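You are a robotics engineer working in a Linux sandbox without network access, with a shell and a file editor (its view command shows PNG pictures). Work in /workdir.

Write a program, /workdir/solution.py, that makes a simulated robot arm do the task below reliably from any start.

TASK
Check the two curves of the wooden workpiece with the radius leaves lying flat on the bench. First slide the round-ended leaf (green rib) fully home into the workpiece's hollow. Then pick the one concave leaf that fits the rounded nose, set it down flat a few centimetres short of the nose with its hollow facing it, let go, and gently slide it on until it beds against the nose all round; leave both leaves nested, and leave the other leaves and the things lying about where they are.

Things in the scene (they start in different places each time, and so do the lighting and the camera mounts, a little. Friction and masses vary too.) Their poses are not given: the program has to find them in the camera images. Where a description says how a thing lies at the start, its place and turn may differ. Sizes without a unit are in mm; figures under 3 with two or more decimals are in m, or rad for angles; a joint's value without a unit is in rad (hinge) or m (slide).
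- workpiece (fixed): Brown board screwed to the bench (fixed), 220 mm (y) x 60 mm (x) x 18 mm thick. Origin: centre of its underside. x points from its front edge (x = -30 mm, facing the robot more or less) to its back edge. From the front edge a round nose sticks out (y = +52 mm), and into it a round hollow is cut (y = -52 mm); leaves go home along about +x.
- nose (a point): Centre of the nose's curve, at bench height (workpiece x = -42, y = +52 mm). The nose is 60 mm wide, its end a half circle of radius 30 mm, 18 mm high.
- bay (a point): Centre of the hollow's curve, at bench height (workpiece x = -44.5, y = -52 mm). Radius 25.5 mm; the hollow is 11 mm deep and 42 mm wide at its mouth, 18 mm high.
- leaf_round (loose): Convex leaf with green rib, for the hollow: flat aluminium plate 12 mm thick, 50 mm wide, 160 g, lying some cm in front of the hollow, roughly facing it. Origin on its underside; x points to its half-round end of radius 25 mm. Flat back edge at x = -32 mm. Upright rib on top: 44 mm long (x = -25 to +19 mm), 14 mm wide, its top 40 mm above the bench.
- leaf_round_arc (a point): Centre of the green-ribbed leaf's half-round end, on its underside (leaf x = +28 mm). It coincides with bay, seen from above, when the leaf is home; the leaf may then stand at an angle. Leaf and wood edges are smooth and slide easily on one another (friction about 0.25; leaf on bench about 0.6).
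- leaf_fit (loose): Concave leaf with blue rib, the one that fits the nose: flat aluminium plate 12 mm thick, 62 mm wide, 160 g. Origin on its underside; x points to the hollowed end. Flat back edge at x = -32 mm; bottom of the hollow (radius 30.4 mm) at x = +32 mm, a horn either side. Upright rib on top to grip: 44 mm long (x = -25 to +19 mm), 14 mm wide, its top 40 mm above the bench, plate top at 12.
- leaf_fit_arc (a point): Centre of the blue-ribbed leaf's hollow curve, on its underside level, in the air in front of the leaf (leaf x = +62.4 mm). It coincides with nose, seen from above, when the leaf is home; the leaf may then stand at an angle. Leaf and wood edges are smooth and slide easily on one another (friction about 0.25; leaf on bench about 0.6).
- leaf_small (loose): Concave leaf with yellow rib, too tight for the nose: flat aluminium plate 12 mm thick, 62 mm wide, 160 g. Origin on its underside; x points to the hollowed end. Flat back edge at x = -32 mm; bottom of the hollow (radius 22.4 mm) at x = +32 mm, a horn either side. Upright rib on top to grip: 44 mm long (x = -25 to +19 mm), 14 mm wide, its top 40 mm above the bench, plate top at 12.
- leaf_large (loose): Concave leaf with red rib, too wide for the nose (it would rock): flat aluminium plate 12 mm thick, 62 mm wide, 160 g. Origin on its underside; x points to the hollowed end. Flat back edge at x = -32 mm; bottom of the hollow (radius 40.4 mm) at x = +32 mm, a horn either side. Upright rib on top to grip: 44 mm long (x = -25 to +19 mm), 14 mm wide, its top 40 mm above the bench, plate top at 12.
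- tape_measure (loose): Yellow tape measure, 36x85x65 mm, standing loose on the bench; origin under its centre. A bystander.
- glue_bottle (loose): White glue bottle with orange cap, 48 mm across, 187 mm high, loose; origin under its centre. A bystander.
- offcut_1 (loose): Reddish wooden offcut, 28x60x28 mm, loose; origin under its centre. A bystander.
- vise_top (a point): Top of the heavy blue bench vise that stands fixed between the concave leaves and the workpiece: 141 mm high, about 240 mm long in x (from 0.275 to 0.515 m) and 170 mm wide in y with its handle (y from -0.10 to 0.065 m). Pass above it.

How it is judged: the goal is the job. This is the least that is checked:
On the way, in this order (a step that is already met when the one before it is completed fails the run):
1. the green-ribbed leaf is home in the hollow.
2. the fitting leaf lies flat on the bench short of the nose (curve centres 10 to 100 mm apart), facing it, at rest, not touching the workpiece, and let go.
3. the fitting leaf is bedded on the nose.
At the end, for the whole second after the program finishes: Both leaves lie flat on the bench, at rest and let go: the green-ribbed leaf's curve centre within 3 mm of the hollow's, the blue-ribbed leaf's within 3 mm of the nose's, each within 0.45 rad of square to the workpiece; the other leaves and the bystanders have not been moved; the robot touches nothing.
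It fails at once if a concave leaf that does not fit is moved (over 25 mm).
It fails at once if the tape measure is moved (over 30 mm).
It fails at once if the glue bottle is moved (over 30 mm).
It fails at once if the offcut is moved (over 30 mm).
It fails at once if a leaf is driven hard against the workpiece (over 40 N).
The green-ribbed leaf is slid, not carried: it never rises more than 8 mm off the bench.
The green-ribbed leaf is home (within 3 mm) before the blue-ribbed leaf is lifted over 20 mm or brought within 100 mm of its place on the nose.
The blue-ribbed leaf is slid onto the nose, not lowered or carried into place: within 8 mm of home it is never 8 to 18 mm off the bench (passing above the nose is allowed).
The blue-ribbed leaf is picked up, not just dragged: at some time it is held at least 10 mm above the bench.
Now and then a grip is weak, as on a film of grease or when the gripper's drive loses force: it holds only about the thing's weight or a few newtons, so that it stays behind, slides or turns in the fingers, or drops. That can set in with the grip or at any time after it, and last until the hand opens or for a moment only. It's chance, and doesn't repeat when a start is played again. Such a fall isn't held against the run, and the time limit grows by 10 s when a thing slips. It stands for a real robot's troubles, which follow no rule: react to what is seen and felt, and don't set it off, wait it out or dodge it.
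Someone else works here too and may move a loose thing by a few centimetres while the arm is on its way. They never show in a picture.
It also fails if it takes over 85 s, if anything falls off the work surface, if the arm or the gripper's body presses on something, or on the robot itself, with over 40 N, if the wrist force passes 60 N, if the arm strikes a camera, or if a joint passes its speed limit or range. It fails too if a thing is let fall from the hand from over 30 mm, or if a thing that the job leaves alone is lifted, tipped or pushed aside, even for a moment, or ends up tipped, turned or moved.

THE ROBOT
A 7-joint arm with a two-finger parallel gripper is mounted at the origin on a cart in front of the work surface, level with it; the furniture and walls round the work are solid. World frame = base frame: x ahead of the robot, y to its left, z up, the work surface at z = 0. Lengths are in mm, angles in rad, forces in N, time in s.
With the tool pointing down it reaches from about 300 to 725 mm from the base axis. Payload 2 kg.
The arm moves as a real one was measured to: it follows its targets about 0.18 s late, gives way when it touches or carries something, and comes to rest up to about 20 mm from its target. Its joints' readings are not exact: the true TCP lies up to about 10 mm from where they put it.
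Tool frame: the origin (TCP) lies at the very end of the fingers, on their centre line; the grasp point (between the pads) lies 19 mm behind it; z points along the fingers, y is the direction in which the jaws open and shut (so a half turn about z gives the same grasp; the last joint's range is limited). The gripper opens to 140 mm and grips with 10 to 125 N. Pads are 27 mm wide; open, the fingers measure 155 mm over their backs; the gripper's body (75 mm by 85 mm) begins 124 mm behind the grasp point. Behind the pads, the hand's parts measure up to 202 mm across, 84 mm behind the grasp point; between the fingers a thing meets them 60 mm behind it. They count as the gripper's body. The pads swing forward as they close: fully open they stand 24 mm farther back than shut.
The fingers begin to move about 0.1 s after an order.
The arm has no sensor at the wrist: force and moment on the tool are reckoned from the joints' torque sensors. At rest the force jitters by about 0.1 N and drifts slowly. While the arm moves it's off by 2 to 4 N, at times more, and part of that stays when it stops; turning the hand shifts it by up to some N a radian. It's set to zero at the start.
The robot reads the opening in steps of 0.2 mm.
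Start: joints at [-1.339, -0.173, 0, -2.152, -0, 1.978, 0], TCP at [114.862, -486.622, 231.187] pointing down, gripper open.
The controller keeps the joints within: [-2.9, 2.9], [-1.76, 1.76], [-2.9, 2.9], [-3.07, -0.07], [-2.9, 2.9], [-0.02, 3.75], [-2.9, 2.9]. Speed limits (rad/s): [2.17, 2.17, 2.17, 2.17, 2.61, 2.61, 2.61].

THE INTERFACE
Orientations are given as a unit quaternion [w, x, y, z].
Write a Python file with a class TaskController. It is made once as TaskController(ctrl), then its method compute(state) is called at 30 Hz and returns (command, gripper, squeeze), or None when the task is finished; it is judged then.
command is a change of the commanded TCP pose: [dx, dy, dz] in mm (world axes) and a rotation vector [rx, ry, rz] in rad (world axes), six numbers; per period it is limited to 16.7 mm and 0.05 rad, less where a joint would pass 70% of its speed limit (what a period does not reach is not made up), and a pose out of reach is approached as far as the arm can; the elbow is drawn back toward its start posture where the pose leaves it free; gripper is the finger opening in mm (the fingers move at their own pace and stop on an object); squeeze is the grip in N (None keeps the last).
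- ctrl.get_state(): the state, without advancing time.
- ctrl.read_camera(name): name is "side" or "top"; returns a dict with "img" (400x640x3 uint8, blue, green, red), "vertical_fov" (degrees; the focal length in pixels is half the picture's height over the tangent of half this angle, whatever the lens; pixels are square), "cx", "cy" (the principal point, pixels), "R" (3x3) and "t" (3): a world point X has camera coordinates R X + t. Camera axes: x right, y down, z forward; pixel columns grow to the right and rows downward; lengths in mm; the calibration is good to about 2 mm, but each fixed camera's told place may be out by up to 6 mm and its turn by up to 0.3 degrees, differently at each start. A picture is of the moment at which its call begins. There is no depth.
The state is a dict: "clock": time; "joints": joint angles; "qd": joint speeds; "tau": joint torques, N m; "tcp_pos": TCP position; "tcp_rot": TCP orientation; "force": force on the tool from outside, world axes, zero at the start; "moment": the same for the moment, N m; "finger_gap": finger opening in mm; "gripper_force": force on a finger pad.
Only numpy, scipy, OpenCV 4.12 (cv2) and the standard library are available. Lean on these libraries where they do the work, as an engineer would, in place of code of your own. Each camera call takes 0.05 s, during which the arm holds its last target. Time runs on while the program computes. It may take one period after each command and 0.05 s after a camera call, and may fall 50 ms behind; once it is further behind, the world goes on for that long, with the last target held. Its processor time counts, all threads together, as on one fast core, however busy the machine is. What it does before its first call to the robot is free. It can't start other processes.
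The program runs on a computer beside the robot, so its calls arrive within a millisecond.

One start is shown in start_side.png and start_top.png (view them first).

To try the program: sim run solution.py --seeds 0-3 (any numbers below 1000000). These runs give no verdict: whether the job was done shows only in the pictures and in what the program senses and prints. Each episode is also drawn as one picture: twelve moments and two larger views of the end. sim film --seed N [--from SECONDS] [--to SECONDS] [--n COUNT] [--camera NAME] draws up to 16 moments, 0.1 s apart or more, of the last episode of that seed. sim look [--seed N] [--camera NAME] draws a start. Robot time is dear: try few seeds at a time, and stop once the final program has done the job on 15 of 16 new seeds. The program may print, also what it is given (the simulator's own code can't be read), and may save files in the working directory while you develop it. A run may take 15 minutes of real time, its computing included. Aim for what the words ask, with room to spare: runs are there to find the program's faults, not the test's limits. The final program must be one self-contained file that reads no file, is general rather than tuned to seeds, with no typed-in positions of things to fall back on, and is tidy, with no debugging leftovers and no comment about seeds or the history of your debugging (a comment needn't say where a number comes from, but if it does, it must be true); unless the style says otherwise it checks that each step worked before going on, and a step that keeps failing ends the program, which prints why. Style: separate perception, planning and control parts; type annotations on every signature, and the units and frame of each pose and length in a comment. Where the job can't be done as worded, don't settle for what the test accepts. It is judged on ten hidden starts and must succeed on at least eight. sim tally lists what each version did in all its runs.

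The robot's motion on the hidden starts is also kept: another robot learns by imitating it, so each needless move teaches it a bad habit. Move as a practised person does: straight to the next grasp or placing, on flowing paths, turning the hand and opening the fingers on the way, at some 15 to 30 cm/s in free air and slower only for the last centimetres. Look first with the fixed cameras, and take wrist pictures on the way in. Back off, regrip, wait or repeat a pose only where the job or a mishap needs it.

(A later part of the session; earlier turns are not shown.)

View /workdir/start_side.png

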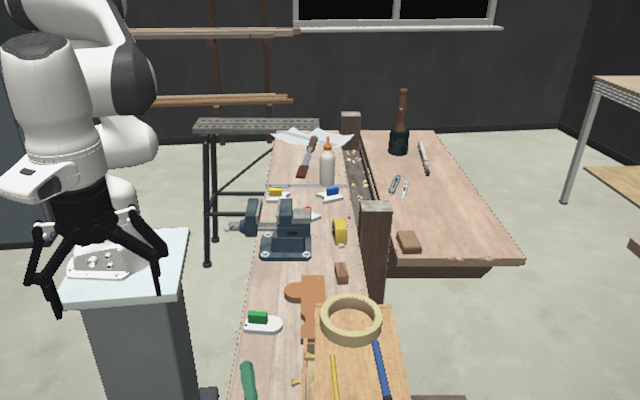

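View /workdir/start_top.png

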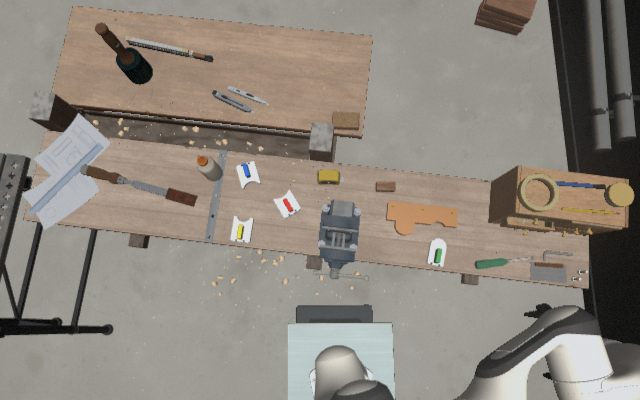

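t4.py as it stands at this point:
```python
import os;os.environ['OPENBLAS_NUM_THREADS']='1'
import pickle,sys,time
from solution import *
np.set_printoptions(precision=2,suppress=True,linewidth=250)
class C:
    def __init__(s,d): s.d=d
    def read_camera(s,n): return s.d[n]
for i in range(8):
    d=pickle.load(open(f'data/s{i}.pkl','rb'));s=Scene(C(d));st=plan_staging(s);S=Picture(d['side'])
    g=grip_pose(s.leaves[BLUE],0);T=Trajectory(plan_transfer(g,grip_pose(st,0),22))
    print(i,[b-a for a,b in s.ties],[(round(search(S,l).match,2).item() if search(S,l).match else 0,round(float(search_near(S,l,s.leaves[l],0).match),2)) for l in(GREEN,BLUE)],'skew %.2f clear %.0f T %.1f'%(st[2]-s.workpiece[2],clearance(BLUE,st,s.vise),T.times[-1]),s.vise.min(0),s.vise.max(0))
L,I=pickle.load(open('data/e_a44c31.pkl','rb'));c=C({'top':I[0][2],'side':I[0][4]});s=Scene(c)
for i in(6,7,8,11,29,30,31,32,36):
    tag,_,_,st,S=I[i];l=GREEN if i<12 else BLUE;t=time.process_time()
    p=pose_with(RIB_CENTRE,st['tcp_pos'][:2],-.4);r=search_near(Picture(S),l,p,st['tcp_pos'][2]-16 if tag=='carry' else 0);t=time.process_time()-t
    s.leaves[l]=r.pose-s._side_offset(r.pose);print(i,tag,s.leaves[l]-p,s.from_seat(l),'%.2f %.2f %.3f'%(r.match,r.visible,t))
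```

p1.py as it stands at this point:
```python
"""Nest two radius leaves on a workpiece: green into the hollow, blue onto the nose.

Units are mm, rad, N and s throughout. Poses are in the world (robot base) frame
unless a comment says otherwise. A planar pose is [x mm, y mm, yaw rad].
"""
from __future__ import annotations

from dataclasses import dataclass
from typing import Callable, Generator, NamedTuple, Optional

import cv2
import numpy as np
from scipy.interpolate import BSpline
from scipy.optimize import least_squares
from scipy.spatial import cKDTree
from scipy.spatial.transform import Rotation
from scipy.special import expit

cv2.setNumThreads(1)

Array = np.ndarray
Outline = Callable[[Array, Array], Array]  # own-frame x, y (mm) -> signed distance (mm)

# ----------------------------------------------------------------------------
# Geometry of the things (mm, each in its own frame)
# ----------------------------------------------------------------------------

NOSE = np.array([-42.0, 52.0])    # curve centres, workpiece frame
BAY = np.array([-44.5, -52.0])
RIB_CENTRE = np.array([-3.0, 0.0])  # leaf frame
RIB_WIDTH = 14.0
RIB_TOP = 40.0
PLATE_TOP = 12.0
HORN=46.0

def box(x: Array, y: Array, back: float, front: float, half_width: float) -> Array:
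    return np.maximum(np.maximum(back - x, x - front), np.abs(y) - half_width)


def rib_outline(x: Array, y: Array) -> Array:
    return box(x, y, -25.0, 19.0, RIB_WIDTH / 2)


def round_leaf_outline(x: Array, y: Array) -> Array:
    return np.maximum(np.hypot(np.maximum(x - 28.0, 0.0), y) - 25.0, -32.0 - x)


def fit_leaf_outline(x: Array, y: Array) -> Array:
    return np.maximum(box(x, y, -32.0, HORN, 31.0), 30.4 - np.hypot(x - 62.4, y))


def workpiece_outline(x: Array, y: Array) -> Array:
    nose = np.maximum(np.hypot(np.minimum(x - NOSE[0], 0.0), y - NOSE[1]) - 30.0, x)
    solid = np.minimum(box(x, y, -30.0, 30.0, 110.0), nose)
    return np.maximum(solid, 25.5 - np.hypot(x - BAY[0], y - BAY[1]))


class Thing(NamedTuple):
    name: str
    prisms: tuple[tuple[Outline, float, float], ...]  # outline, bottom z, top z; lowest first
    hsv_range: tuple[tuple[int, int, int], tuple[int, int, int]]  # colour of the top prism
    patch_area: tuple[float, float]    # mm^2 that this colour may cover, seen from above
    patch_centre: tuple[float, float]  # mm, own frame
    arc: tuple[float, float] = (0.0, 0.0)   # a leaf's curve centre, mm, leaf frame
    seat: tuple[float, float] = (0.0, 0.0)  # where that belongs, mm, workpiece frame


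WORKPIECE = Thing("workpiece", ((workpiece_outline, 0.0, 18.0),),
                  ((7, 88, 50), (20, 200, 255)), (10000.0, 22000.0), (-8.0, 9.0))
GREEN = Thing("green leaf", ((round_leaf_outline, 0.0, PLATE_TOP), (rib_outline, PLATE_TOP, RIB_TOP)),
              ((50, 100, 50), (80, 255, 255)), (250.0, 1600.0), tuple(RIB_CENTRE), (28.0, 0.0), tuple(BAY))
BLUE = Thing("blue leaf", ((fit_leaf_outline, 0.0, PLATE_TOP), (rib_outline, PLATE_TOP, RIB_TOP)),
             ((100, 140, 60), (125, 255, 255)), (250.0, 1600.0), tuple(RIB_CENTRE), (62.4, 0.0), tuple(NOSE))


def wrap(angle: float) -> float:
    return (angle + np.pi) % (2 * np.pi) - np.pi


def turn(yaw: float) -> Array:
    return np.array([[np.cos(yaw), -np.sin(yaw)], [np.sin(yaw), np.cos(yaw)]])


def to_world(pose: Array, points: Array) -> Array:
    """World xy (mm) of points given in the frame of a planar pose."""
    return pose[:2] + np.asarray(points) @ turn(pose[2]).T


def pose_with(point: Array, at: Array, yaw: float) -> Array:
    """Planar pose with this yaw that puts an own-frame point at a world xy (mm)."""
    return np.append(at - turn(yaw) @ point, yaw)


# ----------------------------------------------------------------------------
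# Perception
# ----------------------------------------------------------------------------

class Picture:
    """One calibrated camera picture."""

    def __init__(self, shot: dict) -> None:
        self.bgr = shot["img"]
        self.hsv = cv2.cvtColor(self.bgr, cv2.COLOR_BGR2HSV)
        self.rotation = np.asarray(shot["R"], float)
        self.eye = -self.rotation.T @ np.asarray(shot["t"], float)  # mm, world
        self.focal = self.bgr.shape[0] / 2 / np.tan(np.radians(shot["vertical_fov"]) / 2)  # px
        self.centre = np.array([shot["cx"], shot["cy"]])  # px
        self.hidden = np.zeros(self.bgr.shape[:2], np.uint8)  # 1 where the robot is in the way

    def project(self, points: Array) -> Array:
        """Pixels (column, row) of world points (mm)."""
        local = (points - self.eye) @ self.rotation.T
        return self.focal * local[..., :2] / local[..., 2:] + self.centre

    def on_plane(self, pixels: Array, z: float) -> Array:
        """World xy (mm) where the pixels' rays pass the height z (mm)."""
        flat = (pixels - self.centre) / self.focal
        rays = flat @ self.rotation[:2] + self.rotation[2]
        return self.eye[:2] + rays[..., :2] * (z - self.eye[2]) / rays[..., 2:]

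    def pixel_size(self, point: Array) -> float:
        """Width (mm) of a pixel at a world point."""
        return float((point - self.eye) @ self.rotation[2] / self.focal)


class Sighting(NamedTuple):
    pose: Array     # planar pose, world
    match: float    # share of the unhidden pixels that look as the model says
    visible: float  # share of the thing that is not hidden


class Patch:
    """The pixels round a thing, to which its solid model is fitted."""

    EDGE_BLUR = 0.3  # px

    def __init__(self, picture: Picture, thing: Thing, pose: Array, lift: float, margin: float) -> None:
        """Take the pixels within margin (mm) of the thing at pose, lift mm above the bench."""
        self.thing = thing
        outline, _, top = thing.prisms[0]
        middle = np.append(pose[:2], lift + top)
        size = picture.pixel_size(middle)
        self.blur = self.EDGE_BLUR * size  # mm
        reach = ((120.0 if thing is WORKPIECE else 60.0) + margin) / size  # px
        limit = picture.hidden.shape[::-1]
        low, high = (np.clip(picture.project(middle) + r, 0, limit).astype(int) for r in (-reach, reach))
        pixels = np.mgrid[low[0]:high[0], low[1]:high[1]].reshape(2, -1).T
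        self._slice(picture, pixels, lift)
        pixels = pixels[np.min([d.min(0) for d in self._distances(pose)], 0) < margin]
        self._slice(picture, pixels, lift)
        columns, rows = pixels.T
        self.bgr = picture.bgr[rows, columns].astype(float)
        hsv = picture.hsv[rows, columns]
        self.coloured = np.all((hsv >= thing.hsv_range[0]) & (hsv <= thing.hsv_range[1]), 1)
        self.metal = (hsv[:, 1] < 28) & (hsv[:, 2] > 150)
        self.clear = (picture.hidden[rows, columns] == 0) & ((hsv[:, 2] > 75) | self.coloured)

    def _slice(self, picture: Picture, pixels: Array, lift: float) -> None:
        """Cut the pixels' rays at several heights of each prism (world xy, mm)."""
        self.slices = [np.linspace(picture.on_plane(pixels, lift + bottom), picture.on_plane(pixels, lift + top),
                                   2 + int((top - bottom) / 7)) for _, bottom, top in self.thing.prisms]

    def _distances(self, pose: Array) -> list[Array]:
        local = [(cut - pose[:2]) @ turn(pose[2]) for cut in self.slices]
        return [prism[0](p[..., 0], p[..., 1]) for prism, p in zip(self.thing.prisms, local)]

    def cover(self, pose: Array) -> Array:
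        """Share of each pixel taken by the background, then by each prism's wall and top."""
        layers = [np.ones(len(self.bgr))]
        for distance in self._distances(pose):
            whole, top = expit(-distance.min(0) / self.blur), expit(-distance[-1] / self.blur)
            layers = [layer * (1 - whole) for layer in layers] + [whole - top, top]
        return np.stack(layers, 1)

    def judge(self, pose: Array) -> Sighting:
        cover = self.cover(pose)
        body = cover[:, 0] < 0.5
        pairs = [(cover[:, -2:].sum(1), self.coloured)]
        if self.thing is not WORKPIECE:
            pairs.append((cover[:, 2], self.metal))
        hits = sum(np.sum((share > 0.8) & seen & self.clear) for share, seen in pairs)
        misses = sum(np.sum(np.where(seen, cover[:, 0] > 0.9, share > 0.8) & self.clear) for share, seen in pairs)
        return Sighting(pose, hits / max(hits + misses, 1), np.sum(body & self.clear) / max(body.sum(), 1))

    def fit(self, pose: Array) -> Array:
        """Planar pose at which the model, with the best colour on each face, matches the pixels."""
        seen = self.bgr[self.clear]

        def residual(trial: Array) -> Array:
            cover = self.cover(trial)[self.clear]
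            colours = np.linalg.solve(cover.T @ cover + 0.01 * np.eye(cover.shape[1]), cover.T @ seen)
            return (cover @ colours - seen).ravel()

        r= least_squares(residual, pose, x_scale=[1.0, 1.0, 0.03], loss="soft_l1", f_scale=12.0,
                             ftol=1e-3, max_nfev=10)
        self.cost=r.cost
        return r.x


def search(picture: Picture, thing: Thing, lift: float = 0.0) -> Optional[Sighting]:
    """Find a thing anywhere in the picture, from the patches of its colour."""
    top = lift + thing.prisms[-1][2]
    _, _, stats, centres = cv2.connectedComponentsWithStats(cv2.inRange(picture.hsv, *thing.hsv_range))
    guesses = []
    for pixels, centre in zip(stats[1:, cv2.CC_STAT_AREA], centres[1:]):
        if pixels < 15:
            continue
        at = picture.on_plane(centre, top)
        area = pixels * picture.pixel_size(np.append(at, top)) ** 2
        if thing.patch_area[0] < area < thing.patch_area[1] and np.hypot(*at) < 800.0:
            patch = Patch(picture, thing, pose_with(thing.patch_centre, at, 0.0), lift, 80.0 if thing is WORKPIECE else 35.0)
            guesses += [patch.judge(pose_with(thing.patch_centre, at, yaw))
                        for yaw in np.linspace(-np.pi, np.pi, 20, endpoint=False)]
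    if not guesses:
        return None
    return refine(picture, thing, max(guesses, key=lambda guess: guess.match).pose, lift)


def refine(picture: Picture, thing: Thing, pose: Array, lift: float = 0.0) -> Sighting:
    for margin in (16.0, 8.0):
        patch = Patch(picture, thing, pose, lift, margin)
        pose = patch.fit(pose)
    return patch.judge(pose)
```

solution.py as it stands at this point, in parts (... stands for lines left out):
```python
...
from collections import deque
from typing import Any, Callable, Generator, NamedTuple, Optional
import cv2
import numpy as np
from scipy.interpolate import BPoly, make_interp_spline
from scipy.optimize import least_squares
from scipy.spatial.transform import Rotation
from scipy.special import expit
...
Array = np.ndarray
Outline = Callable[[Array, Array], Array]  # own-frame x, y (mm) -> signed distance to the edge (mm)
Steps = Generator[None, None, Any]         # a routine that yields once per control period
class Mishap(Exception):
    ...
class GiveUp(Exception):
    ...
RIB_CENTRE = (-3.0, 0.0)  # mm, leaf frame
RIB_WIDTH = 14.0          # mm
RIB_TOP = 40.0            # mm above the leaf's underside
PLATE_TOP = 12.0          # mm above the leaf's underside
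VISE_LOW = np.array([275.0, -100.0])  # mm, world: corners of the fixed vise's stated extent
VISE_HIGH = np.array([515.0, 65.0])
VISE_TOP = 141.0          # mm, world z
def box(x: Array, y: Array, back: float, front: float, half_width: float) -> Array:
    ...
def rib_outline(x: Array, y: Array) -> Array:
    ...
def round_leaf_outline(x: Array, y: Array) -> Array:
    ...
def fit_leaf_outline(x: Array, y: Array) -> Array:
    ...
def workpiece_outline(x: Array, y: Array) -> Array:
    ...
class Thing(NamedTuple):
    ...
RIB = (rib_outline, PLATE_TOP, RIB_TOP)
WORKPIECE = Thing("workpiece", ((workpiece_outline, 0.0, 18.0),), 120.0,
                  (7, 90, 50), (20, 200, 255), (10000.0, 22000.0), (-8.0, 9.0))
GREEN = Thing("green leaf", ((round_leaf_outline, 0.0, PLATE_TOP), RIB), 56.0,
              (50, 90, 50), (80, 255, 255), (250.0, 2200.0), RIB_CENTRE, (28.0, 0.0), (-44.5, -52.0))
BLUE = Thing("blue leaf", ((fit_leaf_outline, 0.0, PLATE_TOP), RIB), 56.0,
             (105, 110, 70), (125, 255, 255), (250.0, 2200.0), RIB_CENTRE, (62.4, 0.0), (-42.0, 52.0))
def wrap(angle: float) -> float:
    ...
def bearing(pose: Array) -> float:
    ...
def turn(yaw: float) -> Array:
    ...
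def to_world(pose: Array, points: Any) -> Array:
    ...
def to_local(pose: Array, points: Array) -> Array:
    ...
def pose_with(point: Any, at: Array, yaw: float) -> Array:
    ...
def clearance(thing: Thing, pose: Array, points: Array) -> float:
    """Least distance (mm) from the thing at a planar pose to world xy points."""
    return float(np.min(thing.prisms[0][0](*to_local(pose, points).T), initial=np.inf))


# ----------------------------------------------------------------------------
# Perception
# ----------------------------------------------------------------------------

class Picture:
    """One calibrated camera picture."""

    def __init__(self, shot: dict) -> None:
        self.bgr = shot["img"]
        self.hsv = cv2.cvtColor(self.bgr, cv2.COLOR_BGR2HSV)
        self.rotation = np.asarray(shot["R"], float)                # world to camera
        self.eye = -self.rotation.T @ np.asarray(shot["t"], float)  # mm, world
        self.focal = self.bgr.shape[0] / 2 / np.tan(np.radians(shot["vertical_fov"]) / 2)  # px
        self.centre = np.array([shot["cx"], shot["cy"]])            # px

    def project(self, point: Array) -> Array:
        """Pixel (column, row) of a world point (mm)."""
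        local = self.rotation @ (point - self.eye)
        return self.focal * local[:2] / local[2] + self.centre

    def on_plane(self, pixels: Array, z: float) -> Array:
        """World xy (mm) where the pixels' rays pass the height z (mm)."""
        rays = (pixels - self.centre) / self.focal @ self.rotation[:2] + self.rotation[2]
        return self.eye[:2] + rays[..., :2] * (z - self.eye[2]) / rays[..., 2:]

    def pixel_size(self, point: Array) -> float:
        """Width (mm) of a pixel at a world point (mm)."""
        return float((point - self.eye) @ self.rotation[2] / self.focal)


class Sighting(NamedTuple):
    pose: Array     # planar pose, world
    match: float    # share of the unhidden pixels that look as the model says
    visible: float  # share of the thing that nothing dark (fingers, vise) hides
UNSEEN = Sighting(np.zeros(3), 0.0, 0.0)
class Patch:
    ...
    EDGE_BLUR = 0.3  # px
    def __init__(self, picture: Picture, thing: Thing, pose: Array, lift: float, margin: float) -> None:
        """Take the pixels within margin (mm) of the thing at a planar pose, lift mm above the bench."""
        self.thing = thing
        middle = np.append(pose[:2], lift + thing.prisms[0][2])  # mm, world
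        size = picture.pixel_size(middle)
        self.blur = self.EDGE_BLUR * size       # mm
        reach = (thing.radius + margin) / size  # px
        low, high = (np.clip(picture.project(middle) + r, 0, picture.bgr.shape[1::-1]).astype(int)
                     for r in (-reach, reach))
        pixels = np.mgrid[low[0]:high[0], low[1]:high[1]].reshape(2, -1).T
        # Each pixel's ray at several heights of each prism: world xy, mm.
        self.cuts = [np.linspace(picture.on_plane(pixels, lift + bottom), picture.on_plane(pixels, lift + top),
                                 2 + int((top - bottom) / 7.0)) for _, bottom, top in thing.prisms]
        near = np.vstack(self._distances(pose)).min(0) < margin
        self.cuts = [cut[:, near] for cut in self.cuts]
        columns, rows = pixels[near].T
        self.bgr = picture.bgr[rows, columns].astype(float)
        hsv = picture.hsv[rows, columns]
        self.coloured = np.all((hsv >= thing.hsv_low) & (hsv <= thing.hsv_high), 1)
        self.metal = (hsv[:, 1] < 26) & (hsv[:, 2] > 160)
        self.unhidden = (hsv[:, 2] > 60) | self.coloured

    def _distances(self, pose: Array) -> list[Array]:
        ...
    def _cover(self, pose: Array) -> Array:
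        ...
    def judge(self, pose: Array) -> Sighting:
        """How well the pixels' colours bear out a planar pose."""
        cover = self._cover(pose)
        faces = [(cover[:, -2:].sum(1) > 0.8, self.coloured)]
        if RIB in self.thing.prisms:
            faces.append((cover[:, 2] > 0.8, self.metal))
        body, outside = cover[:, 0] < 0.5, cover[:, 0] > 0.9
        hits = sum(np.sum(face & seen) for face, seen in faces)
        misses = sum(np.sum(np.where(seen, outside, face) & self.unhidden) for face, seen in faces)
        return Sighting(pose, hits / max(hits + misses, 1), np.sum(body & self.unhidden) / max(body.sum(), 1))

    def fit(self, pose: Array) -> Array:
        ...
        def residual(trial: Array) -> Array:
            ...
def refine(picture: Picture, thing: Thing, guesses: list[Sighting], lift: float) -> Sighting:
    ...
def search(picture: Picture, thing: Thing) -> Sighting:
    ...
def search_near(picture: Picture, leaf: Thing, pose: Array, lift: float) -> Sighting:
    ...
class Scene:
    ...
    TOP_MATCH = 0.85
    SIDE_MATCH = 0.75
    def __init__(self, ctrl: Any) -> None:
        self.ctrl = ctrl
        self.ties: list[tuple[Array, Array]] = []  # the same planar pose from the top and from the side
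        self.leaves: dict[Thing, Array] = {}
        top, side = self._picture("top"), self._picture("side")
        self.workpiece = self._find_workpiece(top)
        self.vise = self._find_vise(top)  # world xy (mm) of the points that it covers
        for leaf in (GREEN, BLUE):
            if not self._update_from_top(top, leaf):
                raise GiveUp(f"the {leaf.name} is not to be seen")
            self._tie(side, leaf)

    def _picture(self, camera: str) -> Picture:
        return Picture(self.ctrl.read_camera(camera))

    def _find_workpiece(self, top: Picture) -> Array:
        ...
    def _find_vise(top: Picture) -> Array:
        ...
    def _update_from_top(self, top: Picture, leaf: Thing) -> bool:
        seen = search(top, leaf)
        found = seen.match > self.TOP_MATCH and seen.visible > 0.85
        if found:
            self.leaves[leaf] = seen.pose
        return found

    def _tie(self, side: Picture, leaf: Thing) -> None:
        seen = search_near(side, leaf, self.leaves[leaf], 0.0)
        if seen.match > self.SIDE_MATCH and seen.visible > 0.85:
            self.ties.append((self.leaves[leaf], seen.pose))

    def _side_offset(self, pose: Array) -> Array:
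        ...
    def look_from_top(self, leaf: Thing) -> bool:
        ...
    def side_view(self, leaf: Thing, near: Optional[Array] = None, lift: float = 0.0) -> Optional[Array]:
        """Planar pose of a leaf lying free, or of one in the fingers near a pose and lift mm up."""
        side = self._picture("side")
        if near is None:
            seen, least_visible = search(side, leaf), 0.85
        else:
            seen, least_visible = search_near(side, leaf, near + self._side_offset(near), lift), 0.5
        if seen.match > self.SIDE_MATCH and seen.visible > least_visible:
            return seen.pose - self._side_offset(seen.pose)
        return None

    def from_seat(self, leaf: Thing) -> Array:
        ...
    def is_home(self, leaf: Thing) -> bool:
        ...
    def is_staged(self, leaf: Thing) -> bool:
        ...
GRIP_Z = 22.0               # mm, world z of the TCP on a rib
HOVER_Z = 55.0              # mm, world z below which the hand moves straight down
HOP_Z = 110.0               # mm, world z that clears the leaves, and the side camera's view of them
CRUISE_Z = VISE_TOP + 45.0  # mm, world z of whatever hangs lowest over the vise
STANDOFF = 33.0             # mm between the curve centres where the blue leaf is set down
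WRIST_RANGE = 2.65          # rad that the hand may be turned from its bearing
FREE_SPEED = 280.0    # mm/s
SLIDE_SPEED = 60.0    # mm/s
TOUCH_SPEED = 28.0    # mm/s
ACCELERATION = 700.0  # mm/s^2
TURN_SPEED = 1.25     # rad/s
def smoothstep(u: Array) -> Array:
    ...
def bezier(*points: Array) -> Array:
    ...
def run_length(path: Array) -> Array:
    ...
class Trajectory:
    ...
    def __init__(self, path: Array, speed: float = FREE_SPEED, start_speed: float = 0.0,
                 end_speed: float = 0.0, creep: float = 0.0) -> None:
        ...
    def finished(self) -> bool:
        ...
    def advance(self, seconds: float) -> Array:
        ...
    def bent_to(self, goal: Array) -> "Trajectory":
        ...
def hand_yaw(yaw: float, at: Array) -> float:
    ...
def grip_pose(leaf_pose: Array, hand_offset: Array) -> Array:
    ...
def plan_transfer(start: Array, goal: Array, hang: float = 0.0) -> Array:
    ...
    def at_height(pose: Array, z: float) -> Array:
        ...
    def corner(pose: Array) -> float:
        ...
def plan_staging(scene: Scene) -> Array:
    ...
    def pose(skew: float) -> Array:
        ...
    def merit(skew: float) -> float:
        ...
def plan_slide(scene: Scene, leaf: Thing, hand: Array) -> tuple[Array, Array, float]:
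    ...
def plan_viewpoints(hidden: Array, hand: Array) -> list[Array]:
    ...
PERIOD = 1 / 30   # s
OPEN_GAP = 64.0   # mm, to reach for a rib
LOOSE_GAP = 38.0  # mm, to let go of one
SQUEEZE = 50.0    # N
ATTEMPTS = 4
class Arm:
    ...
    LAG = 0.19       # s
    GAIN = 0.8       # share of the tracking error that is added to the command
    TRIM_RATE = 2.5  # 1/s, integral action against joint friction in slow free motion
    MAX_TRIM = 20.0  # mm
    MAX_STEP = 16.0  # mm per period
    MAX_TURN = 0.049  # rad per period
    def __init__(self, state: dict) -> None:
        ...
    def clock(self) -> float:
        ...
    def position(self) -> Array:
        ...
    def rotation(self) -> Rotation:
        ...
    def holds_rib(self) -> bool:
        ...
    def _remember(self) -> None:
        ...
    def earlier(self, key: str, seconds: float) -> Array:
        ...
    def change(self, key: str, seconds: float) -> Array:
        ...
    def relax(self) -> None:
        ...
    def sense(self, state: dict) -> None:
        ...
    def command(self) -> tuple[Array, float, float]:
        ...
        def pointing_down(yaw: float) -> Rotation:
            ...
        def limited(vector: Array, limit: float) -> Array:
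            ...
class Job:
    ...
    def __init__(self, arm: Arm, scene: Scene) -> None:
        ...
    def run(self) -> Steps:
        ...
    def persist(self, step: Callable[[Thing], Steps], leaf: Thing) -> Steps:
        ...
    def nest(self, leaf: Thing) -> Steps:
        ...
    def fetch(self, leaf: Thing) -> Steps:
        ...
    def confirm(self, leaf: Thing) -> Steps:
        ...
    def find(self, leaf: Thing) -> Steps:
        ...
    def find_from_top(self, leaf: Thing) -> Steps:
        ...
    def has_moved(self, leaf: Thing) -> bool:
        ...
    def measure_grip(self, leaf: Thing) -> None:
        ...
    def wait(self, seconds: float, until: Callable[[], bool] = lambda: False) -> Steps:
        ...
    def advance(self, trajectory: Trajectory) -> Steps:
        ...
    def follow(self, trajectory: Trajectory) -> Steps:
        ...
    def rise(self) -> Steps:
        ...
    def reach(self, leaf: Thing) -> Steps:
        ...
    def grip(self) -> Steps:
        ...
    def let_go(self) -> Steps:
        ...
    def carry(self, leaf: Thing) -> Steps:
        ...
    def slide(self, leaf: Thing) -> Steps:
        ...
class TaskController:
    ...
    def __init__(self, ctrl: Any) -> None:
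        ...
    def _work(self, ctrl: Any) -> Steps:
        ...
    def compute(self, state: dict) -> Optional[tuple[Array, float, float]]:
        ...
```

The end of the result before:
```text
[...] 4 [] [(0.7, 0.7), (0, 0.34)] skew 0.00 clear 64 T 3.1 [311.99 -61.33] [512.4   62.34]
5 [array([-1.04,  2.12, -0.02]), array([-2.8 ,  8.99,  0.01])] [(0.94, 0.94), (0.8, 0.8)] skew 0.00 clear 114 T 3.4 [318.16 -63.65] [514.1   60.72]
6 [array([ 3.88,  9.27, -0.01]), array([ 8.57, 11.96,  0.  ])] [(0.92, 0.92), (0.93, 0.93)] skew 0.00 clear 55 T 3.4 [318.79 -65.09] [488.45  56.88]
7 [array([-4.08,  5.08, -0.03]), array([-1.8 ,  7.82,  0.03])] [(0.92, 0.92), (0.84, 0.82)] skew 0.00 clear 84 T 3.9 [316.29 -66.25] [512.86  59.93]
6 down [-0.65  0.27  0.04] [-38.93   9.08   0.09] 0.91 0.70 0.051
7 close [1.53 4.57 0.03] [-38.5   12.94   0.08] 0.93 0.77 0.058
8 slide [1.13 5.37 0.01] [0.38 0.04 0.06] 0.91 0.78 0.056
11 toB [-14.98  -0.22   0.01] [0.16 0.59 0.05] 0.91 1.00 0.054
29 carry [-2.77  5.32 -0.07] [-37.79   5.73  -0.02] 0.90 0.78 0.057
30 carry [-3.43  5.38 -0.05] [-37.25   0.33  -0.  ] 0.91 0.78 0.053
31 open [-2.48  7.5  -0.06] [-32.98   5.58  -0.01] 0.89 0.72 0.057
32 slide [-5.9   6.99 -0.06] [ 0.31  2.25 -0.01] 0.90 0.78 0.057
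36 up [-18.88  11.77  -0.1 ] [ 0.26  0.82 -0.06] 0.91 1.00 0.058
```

```bash
cd /workdir; cat > t5.py <<'E'
import pickle
from solution import *
class C:
    def __init__(s,d): s.d=d
    def read_camera(s,n): return s.d[n]
o=[]
for i in range(8):
    d=pickle.load(open(f'data/s{i}.pkl','rb'));s=Scene(C(d));S=Picture(d['side'])
    c,r=S.project(np.append(to_world(s.workpiece,(-110,52)),0)).astype(int);b=np.median(S.hsv[r-6:r+7,c-6:c+7,1]);print(b,S.hsv[372,325:400:8,1])
    m=cv2.inRange(S.hsv,(5,int(b)+20,0),(35,255,255));im=S.bgr.copy();im[m>0]=im[m>0]//2+np.uint8([120,0,120])
    o.append(cv2.resize(im[170:400,210:400],None,fx=2.5,fy=2.5,interpolation=0))
cv2.imwrite('pics/s.png',np.vstack([np.hstack(o[i:i+4]) for i in range(0,8,4)]))
E
python3 t5.py
```

View /workdir/pics/s.png

```text
41.0 [ 84  85 100  84  88  85  85  85  57 144]
57.0 [97 95 94 99 95 95 95 56 46 96]
38.0 [ 82 110  84  83  88  80  90 133  79  83]
45.0 [ 88 140  86  85  85  86  88 121  86  88]
40.0 [ 79  79  81  82  79  77 103  82  78  81]
31.0 [ 77 141  80  75  78  78  77 131  78  80]
37.0 [81 83 79 87 83 82 82 59 31 83]
30.0 [ 76 139  77  77  72  70  80  13  76  72]
```

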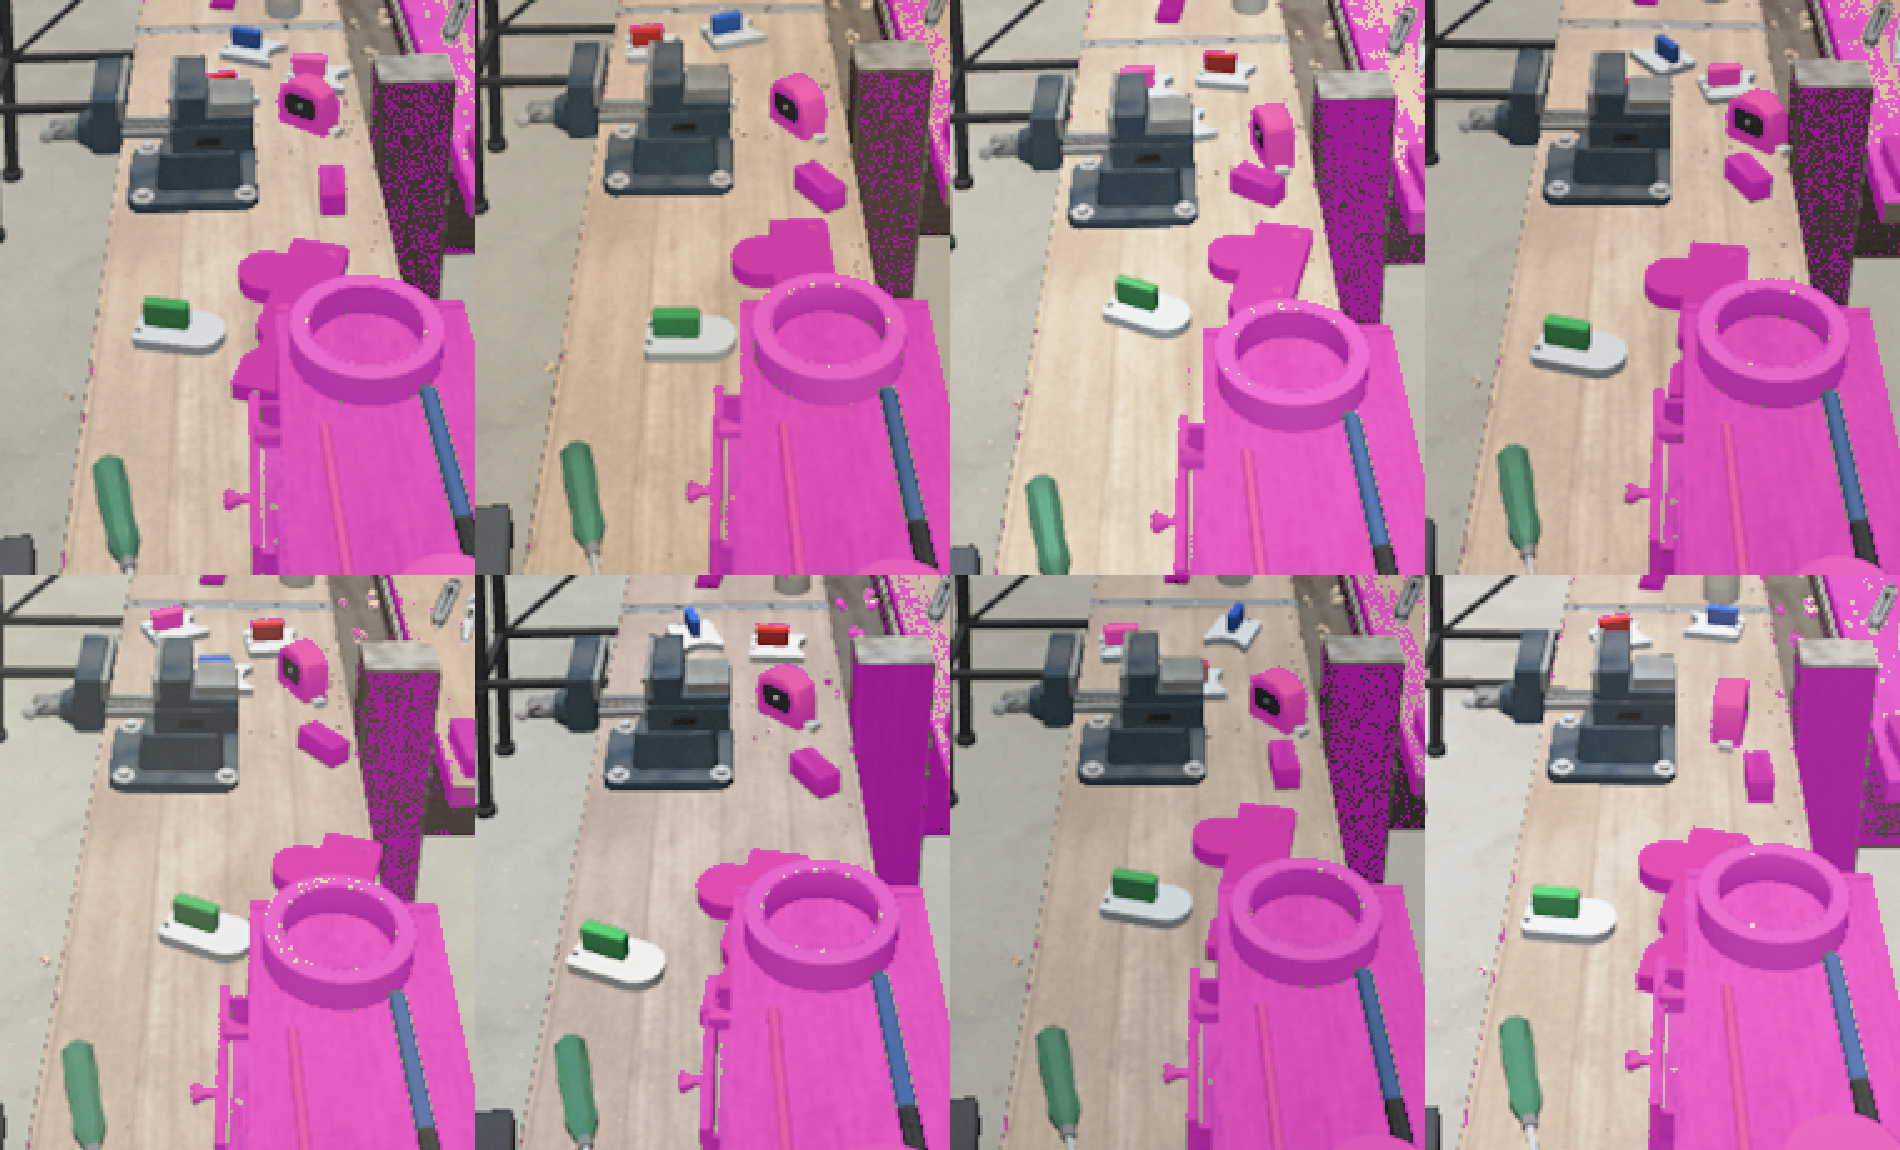

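```bash
cd /workdir; cat > ed.py <<'E'
def sub(*pairs):
    s=open('solution.py').read()
    for a,b in pairs:
        assert s.count(a)==1,(s.count(a),a)
        s=s.replace(a,b)
    open('solution.py','w').write(s)
E
python3 - <<'E'
from ed import sub
sub(('''        self.centre = np.array([shot["cx"], shot["cy"]])            # px
''','''        self.centre = np.array([shot["cx"], shot["cy"]])            # px
        self.metal = self.hidden = np.zeros(self.bgr.shape[:2], bool)

    def saturation_at(self, point: Array) -> int:
        """Typical colour saturation round a world point (mm)."""
        return int(np.median(cv2.getRectSubPix(self.hsv, (13, 13), tuple(self.project(point)))[..., 1]))

    def classify(self, bench_saturation: int) -> None:
        """Mark bare metal, and what may hide a leaf: the black fingers, and wood richer than the bench's."""
        warm = cv2.inRange(self.hsv, (5, bench_saturation * 2 // 5, 0), (35, 255, 255))
        self.metal = cv2.inRange(self.hsv, (0, 0, 160), (180, 35, 255)) > warm
        wood = cv2.medianBlur(cv2.inRange(self.hsv, (5, bench_saturation + 24, 0), (35, 255, 255)), 3)
        black = cv2.inRange(self.hsv, (0, 0, 0), (180, 255, 45))
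        self.hidden = cv2.dilate(wood | black, np.ones((3, 3), np.uint8)) > 0
'''),
('''(hsv[:, 1] < 26) & (hsv[:, 2] > 160)''','picture.metal[rows, columns]'),
('''(hsv[:, 2] > 60) | self.coloured''','~picture.hidden[rows, columns]'),
('np.sum(face & seen) for','np.sum(face & seen & self.unhidden) for'),
('that nothing dark (fingers, vise) hides','that is not hidden'),
('''        top, side = self._picture("top"), self._picture("side")
        self.workpiece = self._find_workpiece(top)
''','''        top, side = Picture(ctrl.read_camera("top")), Picture(ctrl.read_camera("side"))
        self.workpiece = self._find_workpiece(top)
        bare_bench = np.append(to_world(self.workpiece, np.add(BLUE.seat, (-65.0, 0.0))), 0.0)  # mm, world
        self.bench_saturation = {"top": top.saturation_at(bare_bench), "side": side.saturation_at(bare_bench)}
        top.classify(self.bench_saturation["top"])
        side.classify(self.bench_saturation["side"])
'''),
('''        return Picture(self.ctrl.read_camera(camera))
''','''        picture = Picture(self.ctrl.read_camera(camera))
        picture.classify(self.bench_saturation[camera])
        return picture
'''),
('self.TOP_MATCH and seen.visible > 0.85','self.TOP_MATCH and seen.visible > 0.7'),
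('self.SIDE_MATCH and seen.visible > 0.85','self.SIDE_MATCH and seen.visible > 0.6'),
('search(side, leaf), 0.85','search(side, leaf), 0.6'),
('lift), 0.5','lift), 0.3'))
E
python3 t4.py; cat solution.py devtail.py > dev.py; sim run dev.py --seeds 2,4,7
```

```text
0 [array([-4.86,  1.36, -0.02]), array([-7.04,  1.54, -0.02])] [(0.38, 0.38), (0.48, 0.46)] skew 0.00 clear 55 T 3.5 [319.96 -63.8 ] [513.67  56.6 ]
1 [array([  6.58, -11.55,  -0.03]), array([  6.74, -14.07,  -0.01])] [(0.37, 0.37), (0.46, 0.46)] skew 0.00 clear 100 T 3.5 [312.35 -43.07] [500.02  63.35]
2 [array([-2.31,  5.89, -0.01])] [(0.39, 0.37), (0, 0.0)] skew 0.20 clear 29 T 3.0 [323.14 -64.02] [512.18  57.68]
3 [array([ 2.08,  3.41, -0.01]), array([ 2.25, -6.34, -0.01])] [(0.39, 0.38), (0.39, 0.39)] skew 0.00 clear 98 T 3.3 [315.41 -70.76] [512.38  52.05]
4 [] [(0, 0.0), (0, 0.0)] skew 0.00 clear 64 T 3.1 [311.99 -61.33] [512.4   62.34]
5 [array([-1.01,  2.06, -0.02]), array([-2.78,  9.09,  0.01])] [(0.39, 0.37), (0.27, 0.29)] skew 0.00 clear 114 T 3.4 [318.16 -63.65] [514.1   60.72]
6 [array([ 3.88,  9.27, -0.01]), array([ 8.57, 11.96,  0.  ])] [(0.39, 0.38), (0.3, 0.3)] skew 0.00 clear 55 T 3.4 [318.79 -65.09] [488.45  56.88]
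7 [array([-4.09,  5.08, -0.03]), array([-1.8 ,  7.81,  0.03])] [(0.39, 0.4), (0.47, 0.48)] skew 0.00 clear 84 T 3.9 [316.29 -66.25] [512.86  59.93]
6 down [-384.69  258.27    0.42] [-499.63   85.76    0.47] 0.00 0.00 0.016
7 close [-384.66  259.04    0.42] [-499.63   85.76    0.47] 0.00 0.00 0.016
8 slide [-414.8   287.62    0.42] [-499.63   85.76    0.47] 0.00 0.00 0.018
11 toB [-14.98  -0.22   0.01] [0.16 0.59 0.05] 0.38 1.00 0.032
29 carry [-404.26  155.54    0.42] [-471.39   -2.79    0.47] 0.00 0.00 0.015
30 carry [-402.5   161.86    0.42] [-471.39   -2.79    0.47] 0.00 0.00 0.015
31 open [-407.85  160.71    0.42] [-471.39   -2.79    0.47] 0.00 0.00 0.015
32 slide [-439.88  177.52    0.42] [-471.39   -2.79    0.47] 0.00 0.00 0.016
36 up [-18.88  11.77  -0.1 ] [ 0.26  0.82 -0.06] 0.40 1.00 0.032
seed 2: ran (22.17 s, 0.18 s of it while the program computed)
  peaks (forces smoothed over 0.04 s; joint_speed as a share of its limit): {'wrist_N': 11.69, 'joint_speed': 0.33}; upsets: ['leaf_fit was moved 19 mm at 7.5 s']
  printed:
    12.7 s, blue leaf, attempt 1: the hand ran into something
    blue leaf seen 1.2 mm from home
    green leaf seen 0.5 mm from home
    END 18.6 side [-0.23  0.42 -0.11] [-1.21  0.08  0.05] ho [-1.39 -6.  ] ties 1
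    TOP [ 0.66  0.06 -0.11] [0.58 0.33 0.08]
    1fdbd2
seed 4: ran (25.87 s, 0.13 s of it while the program computed)
  peaks (forces smoothed over 0.04 s; joint_speed as a share of its limit): {'wrist_N': 11.99, 'joint_speed': 0.34}
  printed:
    13.0 s, blue leaf, attempt 1: it is not seen lying where it was set down
    17.1 s: the blue leaf has been moved
    blue leaf seen 1.3 mm from home
    green leaf seen 1.4 mm from home
    END 24.3 side [ 1.39  0.29 -0.1 ] [ 1.31 -0.2  -0.05] ho [0. 0.] ties 0
    TOP [ 1.35  0.39 -0.1 ] [ 1.31 -0.14 -0.05]
    3a0406
seed 7: ran (21.97 s, 0.21 s of it while the program computed)
  peaks (forces smoothed over 0.04 s; joint_speed as a share of its limit): {'wrist_N': 10.98, 'joint_speed': 0.4}
  printed:
    blue leaf seen 0.3 mm from home
    green leaf seen 0.5 mm from home
    END 18.6 side [0.38 0.39 0.08] [ 0.21 -0.26 -0.02] ho [-0.8  -2.07] ties 2
    TOP [0.59 0.12 0.07] [ 1.09 -0.66 -0.02]
    b722c0
seed 2 drawn, picture: /workdir/pics/film_12_2.png
seed 4 drawn, picture: /workdir/pics/film_12_4.png
seed 7 drawn, picture: /workdir/pics/film_12_7.png
3 run
```

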